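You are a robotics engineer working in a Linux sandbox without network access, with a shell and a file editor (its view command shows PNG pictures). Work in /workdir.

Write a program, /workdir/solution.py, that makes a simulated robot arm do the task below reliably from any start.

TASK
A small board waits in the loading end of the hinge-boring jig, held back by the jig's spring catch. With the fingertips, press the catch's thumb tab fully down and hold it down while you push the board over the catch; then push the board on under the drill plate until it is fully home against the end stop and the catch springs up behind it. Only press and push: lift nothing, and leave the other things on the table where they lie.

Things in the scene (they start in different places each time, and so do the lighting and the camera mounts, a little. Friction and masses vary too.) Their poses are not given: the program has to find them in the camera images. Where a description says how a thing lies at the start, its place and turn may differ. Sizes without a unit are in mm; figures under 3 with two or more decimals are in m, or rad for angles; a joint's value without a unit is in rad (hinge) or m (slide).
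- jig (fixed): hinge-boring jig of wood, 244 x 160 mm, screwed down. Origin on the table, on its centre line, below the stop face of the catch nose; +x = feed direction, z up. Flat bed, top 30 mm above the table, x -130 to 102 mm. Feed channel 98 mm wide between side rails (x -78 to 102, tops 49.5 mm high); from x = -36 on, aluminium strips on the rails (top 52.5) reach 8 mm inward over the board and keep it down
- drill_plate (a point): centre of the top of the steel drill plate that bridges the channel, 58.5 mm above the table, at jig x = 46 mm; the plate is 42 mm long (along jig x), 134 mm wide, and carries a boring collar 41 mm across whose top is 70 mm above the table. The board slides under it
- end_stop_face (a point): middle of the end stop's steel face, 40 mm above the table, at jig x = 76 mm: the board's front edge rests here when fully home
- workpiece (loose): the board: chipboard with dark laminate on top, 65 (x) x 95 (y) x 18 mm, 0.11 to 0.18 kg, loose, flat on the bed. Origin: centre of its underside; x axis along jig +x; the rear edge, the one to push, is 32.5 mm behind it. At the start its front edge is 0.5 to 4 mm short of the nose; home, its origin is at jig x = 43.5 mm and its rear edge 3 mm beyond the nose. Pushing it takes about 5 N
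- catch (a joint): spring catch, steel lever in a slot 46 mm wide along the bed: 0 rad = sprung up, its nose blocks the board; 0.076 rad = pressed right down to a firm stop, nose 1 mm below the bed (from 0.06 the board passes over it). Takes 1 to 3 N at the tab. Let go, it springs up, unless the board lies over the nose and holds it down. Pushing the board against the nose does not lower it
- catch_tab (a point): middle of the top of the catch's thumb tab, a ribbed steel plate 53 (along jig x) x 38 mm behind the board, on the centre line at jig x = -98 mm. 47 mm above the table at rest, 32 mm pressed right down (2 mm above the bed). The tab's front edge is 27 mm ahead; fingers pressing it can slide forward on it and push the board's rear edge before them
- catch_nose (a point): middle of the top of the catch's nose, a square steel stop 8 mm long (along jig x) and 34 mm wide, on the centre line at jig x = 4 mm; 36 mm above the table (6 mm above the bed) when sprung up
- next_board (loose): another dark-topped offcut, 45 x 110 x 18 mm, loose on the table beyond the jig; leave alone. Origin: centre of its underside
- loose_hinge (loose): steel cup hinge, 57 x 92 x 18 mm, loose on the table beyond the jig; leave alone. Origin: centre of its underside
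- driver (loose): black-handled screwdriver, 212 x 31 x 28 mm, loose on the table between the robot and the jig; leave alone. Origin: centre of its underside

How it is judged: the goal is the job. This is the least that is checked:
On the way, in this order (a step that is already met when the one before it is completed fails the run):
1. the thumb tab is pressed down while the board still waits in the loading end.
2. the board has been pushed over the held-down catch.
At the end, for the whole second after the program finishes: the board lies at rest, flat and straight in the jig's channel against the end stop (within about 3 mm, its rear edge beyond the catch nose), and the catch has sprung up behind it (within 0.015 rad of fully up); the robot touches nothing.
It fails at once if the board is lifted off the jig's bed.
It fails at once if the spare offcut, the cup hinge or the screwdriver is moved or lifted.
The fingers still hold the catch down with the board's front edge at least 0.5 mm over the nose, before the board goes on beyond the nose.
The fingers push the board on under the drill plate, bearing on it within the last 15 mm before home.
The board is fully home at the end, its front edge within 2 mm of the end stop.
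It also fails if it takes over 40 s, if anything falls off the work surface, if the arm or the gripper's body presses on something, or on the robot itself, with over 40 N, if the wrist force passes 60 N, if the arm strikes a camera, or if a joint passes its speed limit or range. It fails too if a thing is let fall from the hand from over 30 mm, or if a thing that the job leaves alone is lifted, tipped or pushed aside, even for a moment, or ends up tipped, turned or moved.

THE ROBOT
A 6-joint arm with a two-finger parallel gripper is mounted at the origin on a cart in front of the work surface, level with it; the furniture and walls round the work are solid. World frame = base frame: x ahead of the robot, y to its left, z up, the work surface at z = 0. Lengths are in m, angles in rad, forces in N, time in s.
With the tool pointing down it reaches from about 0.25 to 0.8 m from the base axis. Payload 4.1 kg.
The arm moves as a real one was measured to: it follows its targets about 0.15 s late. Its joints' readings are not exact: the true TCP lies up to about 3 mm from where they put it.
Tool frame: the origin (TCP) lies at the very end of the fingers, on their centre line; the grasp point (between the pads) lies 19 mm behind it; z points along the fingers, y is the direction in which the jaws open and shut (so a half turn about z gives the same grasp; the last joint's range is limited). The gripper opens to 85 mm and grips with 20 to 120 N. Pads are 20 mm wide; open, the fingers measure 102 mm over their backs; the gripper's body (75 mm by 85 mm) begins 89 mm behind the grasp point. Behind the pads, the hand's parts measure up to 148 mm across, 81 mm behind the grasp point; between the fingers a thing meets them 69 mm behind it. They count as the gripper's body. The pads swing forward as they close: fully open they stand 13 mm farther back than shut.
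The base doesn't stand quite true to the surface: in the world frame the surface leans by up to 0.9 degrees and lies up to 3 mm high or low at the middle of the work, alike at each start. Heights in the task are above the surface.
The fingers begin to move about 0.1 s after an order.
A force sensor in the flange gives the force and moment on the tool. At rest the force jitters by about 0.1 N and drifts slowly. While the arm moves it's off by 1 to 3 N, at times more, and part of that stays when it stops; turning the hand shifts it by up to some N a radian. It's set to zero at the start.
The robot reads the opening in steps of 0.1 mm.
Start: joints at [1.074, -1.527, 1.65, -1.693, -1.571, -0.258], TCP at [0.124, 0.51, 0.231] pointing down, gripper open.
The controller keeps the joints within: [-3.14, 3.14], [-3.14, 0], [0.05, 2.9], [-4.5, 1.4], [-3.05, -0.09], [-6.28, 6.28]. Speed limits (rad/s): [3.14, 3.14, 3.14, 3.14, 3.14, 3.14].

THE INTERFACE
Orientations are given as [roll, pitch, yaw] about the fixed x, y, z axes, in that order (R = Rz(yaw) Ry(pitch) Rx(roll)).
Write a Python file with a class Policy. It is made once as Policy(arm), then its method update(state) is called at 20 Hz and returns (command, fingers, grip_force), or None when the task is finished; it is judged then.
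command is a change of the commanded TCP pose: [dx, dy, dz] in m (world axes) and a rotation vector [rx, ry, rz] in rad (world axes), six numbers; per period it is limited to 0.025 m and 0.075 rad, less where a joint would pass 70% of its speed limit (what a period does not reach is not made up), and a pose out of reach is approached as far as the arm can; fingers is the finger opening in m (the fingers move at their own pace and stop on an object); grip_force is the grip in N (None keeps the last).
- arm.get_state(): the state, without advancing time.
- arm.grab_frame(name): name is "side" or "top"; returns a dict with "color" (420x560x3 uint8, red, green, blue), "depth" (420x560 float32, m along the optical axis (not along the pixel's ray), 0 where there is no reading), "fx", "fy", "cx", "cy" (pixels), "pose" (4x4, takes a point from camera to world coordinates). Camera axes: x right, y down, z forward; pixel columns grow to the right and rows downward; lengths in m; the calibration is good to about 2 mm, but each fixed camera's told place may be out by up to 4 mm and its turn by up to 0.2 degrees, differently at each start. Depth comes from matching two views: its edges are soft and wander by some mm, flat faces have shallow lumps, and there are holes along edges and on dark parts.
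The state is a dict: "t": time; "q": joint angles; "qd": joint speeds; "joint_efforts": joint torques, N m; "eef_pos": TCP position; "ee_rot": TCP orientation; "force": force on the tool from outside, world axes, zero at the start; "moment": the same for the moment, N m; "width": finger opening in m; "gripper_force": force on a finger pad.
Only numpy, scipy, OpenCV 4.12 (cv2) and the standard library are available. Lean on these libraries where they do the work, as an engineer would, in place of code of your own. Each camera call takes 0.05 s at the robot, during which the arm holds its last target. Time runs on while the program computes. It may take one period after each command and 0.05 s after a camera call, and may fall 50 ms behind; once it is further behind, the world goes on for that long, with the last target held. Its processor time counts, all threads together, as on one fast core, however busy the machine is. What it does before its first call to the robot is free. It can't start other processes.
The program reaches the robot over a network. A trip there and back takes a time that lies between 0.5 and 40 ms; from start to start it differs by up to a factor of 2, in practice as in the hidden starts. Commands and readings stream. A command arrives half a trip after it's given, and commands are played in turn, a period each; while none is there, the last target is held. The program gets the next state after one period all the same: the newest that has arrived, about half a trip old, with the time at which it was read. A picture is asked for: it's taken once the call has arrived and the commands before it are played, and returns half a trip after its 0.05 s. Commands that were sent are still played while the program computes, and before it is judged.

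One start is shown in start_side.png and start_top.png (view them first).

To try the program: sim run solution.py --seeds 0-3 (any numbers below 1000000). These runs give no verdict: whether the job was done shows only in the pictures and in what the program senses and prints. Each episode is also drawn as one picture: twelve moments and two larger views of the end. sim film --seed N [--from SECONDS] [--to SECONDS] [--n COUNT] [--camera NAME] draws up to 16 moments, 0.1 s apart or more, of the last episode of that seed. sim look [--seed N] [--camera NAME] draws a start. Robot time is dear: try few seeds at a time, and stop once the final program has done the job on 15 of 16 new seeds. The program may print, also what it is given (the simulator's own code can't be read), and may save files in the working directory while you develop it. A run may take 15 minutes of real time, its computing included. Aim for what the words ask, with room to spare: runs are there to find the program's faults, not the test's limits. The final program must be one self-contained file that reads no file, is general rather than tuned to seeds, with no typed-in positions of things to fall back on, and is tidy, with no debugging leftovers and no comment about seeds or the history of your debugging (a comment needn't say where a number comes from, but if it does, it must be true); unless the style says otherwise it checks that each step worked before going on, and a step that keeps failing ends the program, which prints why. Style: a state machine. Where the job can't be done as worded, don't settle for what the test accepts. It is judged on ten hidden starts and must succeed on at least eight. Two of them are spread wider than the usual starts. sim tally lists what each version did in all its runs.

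View /workdir/start_side.png

View /workdir/start_top.png

```bash
cd /workdir; ls -la; sim --help; sim run --help; sim film --help; sim look --help; nproc; python3 -c "import matplotlib; print(1)"
```

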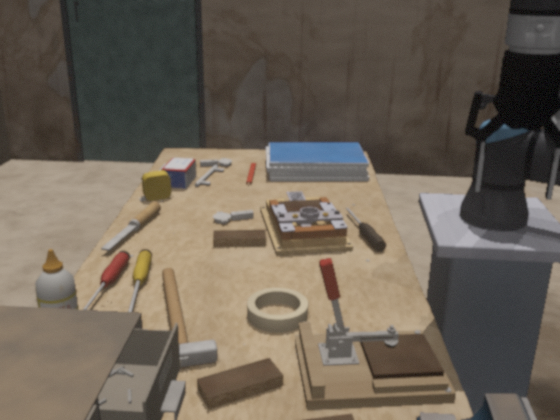

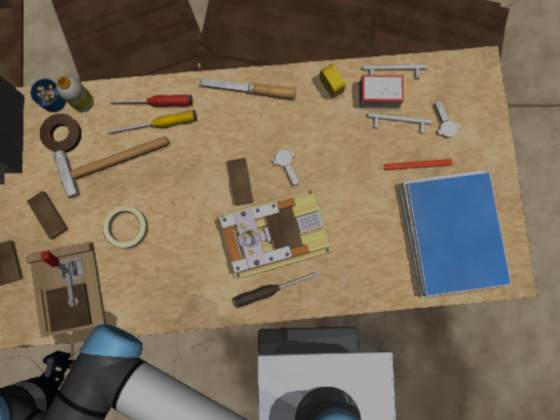

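```text
total 600
drwxr-xr-x  3 agent agent   4096 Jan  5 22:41 .
drwxr-xr-x 23 root  root    4096 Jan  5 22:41 ..
drwxr-xr-x  2 agent agent   4096 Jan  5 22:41 pics
-rw-r--r--  1 agent agent 320600 Jan  1  1970 start_side.png
-rw-r--r--  1 agent agent 278409 Jan  1  1970 start_top.png
usage: sim [-h] {run,look,film,tally} ...

positional arguments:
  {run,look,film,tally}

options:
  -h, --help            show this help message and exit
usage: sim run [-h] [--seeds SEEDS] [--film] program

positional arguments:
  program

options:
  -h, --help     show this help message and exit
  --seeds SEEDS
  --film
usage: sim film [-h] [--seed SEED] [--from START] [--to STOP] [--n N]
                [--camera CAMERA]

options:
  -h, --help       show this help message and exit
  --seed SEED
  --from START
  --to STOP
  --n N
  --camera CAMERA
usage: sim look [-h] [--seed SEED] [--camera CAMERA]

options:
  -h, --help       show this help message and exit
  --seed SEED
  --camera CAMERA
4
Traceback (most recent call last):
  File "<string>", line 1, in <module>
    import matplotlib; print(1)
    ^^^^^^^^^^^^^^^^^
ModuleNotFoundError: No module named 'matplotlib'
```

```bash
cd /workdir; mkdir -p data; cat > cap.py <<'E'
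import numpy as np, pickle, glob
class Policy:
    def __init__(s, arm): s.arm=arm
    def update(s, st):
        d={'top':[s.arm.grab_frame('top') for _ in range(4)],'side':[s.arm.grab_frame('side') for _ in range(2)],'st':st}
        k='%.5f'%d['top'][0]['pose'][0,3]
        pickle.dump(d,open('data/c_%s.pkl'%k,'wb'))
        print(k,st,{a:b for a,b in d['top'][0].items() if a not in('color','depth')})
        return None
E
sim run cap.py --seeds 0-7; ls data pics
```

```text
seed 0: ran (1.62 s)
  peaks (forces smoothed over 0.04 s; joint_speed as a share of its limit): {'wrist_N': 0.03, 'joint_speed': 0.0}
  printed:
    0.29344 {'t': 0.0, 'q': array([ 1.073892, -1.527108,  1.649616, -1.6932  , -1.5708  , -0.25812 ]), 'qd': array([ 0.00055115, -0.00015964, -0.00042875, -0.00109006, -0.00033202,
           -0.00024341]), 'joint_efforts': array([ 1.87446078e-01, -2.49904618e+01, -2.29318877e+01, -2.55344248e+00,
            4.70409446e-03,  1.71527214e-02]), 'eef_pos': array([0.12417881, 0.5100828 , 0.23115494]), 'ee_rot': array([-3.14156957e+00,  1.01808248e-04,  1.33201200e+00]), 'force': array([0., 0., 0.]), 'moment': array([-4.26964389e-05, -6.00752536e-04,  3.63401457e-04]), 'gripper_force': 0.0, 'width': 0.085412} {'fx': 565.7559747595537, 'fy': 565.7559747595537, 'cx': 280.20232522638355, 'cy': 213.07322856595547, 'pose': array([[ 4.04009497e-03, -9.88311974e-01,  1.52391335e-01,
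             2.93437581e-01],
           [-9.99990849e-01, -4.20736314e-03, -7.75171211e-04,
             1.32573963e-01],
           [ 1.40727667e-03, -1.52386808e-01, -9.88319928e-01,
             1.36242406e+00],
           [ 0.00000000e+00,  0.00000000e+00,  0.00000000e+00,
             1.00000000e+00]])}
seed 1: ran (1.62 s)
  peaks (forces smoothed over 0.04 s; joint_speed as a share of its limit): {'wrist_N': 0.03, 'joint_speed': 0.0}
  printed:
    0.29570 {'t': 0.0, 'q': array([ 1.073904, -1.527096,  1.649604, -1.693212, -1.5708  , -0.258096]), 'qd': array([-0.00015262,  0.00033646, -0.00027865, -0.00070886,  0.00162634,
            0.00064458]), 'joint_efforts': array([  0.19674488, -25.0466916 , -22.91066461,  -2.54707439,
             0.05208873,   0.03993225]), 'eef_pos': array([0.12417689, 0.51009202, 0.23115592]), 'ee_rot': array([-3.14157264e+00,  9.02062690e-05,  1.33200000e+00]), 'force': array([0., 0., 0.]), 'moment': array([0.00696306, 0.00464177, 0.00262376]), 'gripper_force': 0.0, 'width': 0.085412} {'fx': 565.7559747595537, 'fy': 565.7559747595537, 'cx': 280.20232522638355, 'cy': 213.07322856595547, 'pose': array([[-0.01927742, -0.9916053 ,  0.12785657,  0.295702  ],
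           [-0.99980346,  0.0185269 , -0.00705678,  0.12113091],
           [ 0.00462875, -0.12796748, -0.99176756,  1.35952979],
           [ 0.        ,  0.        ,  0.        ,  1.        ]])}
seed 2: ran (1.61 s)
  peaks (forces smoothed over 0.04 s; joint_speed as a share of its limit): {'wrist_N': 0.03, 'joint_speed': 0.0}
  printed:
    0.28009 {'t': 0.0, 'q': array([ 1.073916, -1.527096,  1.649604, -1.6932  , -1.570812, -0.258084]), 'qd': array([-0.00027953, -0.00029894,  0.00123757, -0.00029931,  0.00113322,
           -0.00099174]), 'joint_efforts': array([ 1.87600123e-01, -2.50844899e+01, -2.29335635e+01, -2.55429731e+00,
            8.59500868e-03, -3.08878511e-02]), 'eef_pos': array([0.12417225, 0.51008849, 0.23115472]), 'ee_rot': array([-3.14158118e+00,  1.04871820e-04,  1.33200000e+00]), 'force': array([0., 0., 0.]), 'moment': array([-0.00010689,  0.00101158,  0.00076283]), 'gripper_force': 0.0, 'width': 0.085412} {'fx': 565.7559747595537, 'fy': 565.7559747595537, 'cx': 280.20232522638355, 'cy': 213.07322856595547, 'pose': array([[-0.02883054, -0.98865265,  0.14742703,  0.28008619],
           [-0.99955616,  0.0296213 ,  0.00317061,  0.11453976],
           [-0.00750161, -0.14727019, -0.98906785,  1.38607994],
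           [ 0.        ,  0.        ,  0.        ,  1.        ]])}
seed 3: ran (1.62 s)
  peaks (forces smoothed over 0.04 s; joint_speed as a share of its limit): {'wrist_N': 0.03, 'joint_speed': 0.0}
  printed:
    0.29559 {'t': 0.0, 'q': array([ 1.073904, -1.527096,  1.649592, -1.6932  , -1.570776, -0.258096]), 'qd': array([-4.47128323e-04,  6.65550036e-04,  7.01774321e-04, -9.67266329e-05,
            3.15515351e-04, -7.52744219e-04]), 'joint_efforts': array([ 1.51710524e-01, -2.51479948e+01, -2.29432239e+01, -2.50618955e+00,
            2.88298840e-02, -6.14884997e-03]), 'eef_pos': array([0.12417065, 0.51009606, 0.23116058]), 'ee_rot': array([-3.14154943e+00,  8.40805070e-05,  1.33200000e+00]), 'force': array([0., 0., 0.]), 'moment': array([-0.00548163,  0.00085857,  0.00417879]), 'gripper_force': 0.0, 'width': 0.085412} {'fx': 565.7559747595537, 'fy': 565.7559747595537, 'cx': 280.20232522638355, 'cy': 213.07322856595547, 'pose': array([[-0.01246133, -0.99073702,  0.13522158,  0.29559259],
           [-0.99990211,  0.01320712,  0.00461961,  0.11399313],
           [-0.00636271, -0.13515078, -0.99080461,  1.38149663],
           [ 0.        ,  0.        ,  0.        ,  1.        ]])}
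seed 4: ran (1.61 s)
  peaks (forces smoothed over 0.04 s; joint_speed as a share of its limit): {'wrist_N': 0.03, 'joint_speed': 0.0}
  printed:
    0.29749 {'t': 0.0, 'q': array([ 1.073904, -1.527096,  1.649604, -1.693188, -1.570788, -0.258096]), 'qd': array([-6.89898886e-05,  3.98055472e-04,  3.00927801e-04, -1.12077087e-03,
            4.68424895e-05, -1.33074672e-06]), 'joint_efforts': array([ 1.80121910e-01, -2.51177606e+01, -2.29434160e+01, -2.53729251e+00,
           -2.97536118e-02, -2.34647370e-02]), 'eef_pos': array([0.1241701 , 0.51008728, 0.23115352]), 'ee_rot': array([-3.14155491e+00,  1.10348453e-04,  1.33200000e+00]), 'force': array([0., 0., 0.]), 'moment': array([ 0.0009724 , -0.00181871,  0.00851067]), 'gripper_force': 0.0, 'width': 0.085412} {'fx': 565.7559747595537, 'fy': 565.7559747595537, 'cx': 280.20232522638355, 'cy': 213.07322856595547, 'pose': array([[-0.03138496, -0.98754296,  0.15418781,  0.2974947 ],
           [-0.9995016 ,  0.03048509, -0.00819764,  0.1196302 ],
           [ 0.00339509, -0.15436824, -0.98800755,  1.35700939],
           [ 0.        ,  0.        ,  0.        ,  1.        ]])}
seed 5: ran (1.62 s)
  peaks (forces smoothed over 0.04 s; joint_speed as a share of its limit): {'wrist_N': 0.03, 'joint_speed': 0.0}
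  printed:
    0.27114 {'t': 0.0, 'q': array([ 1.073904, -1.527108,  1.649604, -1.693212, -1.570788, -0.25812 ]), 'qd': array([ 3.18777650e-04,  1.23112497e-03,  9.42418055e-05, -1.57483566e-03,
            8.30219288e-04, -2.59415679e-04]), 'joint_efforts': array([ 1.84363415e-01, -2.51963517e+01, -2.29863657e+01, -2.51752850e+00,
           -4.12625333e-02,  1.99640407e-02]), 'eef_pos': array([0.12417324, 0.51009307, 0.23116201]), 'ee_rot': array([-3.14156410e+00,  7.55401702e-05,  1.33202400e+00]), 'force': array([0., 0., 0.]), 'moment': array([-0.00819059, -0.00288072, -0.00069877]), 'gripper_force': 0.0, 'width': 0.085412} {'fx': 565.7559747595537, 'fy': 565.7559747595537, 'cx': 280.20232522638355, 'cy': 213.07322856595547, 'pose': array([[-1.83727199e-02, -9.87046099e-01,  1.59381433e-01,
             2.71137074e-01],
           [-9.99831195e-01,  1.81126911e-02, -3.08415699e-03,
             1.20151653e-01],
           [ 1.57378452e-04, -1.59411193e-01, -9.87212260e-01,
             1.38629753e+00],
           [ 0.00000000e+00,  0.00000000e+00,  0.00000000e+00,
             1.00000000e+00]])}
seed 6: ran (1.62 s)
  peaks (forces smoothed over 0.04 s; joint_speed as a share of its limit): {'wrist_N': 0.03, 'joint_speed': 0.0}
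  printed:
    0.27980 {'t': 0.0, 'q': array([ 1.073892, -1.527108,  1.649604, -1.6932  , -1.570812, -0.258084]), 'qd': array([-5.07928864e-04,  1.03449721e-03,  6.65374243e-04, -1.20112662e-03,
            1.90524339e-04,  7.45939899e-05]), 'joint_efforts': array([ 1.66787921e-01, -2.51222865e+01, -2.29364006e+01, -2.49710803e+00,
            4.96332836e-02,  1.91749391e-02]), 'eef_pos': array([0.12418411, 0.51008479, 0.23116081]), 'ee_rot': array([-3.14158424e+00,  9.32692508e-05,  1.33197600e+00]), 'force': array([0., 0., 0.]), 'moment': array([ 0.00101307, -0.00548127,  0.00377954]), 'gripper_force': 0.0, 'width': 0.085412} {'fx': 565.7559747595537, 'fy': 565.7559747595537, 'cx': 280.20232522638355, 'cy': 213.07322856595547, 'pose': array([[ 0.02294825, -0.98928003,  0.1442165 ,  0.27980413],
           [-0.99973118, -0.02223093,  0.00658359,  0.1009292 ],
           [-0.00330695, -0.14432881, -0.98952426,  1.38579219],
           [ 0.        ,  0.        ,  0.        ,  1.        ]])}
seed 7: ran (1.61 s)
  peaks (forces smoothed over 0.04 s; joint_speed as a share of its limit): {'wrist_N': 0.03, 'joint_speed': 0.0}
  printed:
    0.29754 {'t': 0.0, 'q': array([ 1.073892, -1.527096,  1.649604, -1.693224, -1.570788, -0.258108]), 'qd': array([-0.00036359,  0.00019551,  0.00064417, -0.00057485,  0.00136043,
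           -0.00083169]), 'joint_efforts': array([ 1.79008469e-01, -2.50739404e+01, -2.29711567e+01, -2.45621389e+00,
           -2.42617829e-02, -5.96330384e-02]), 'eef_pos': array([0.12418152, 0.51009555, 0.23115712]), 'ee_rot': array([-3.14156410e+00,  7.55405128e-05,  1.33200000e+00]), 'force': array([0., 0., 0.]), 'moment': array([ 0.00645927, -0.00225143, -0.00596387]), 'gripper_force': 0.0, 'width': 0.085412} {'fx': 565.7559747595537, 'fy': 565.7559747595537, 'cx': 280.20232522638355, 'cy': 213.07322856595547, 'pose': array([[-0.01666876, -0.99091913,  0.13342201,  0.29754394],
           [-0.99956366,  0.01326032, -0.0263943 ,  0.1311168 ],
           [ 0.0243854 , -0.13380375, -0.99070778,  1.35575105],
           [ 0.        ,  0.        ,  0.        ,  1.        ]])}
8 run
data:
c_0.27114.pkl
c_0.27980.pkl
c_0.28009.pkl
c_0.29344.pkl
c_0.29559.pkl
c_0.29570.pkl
c_0.29749.pkl
c_0.29754.pkl

pics:
```

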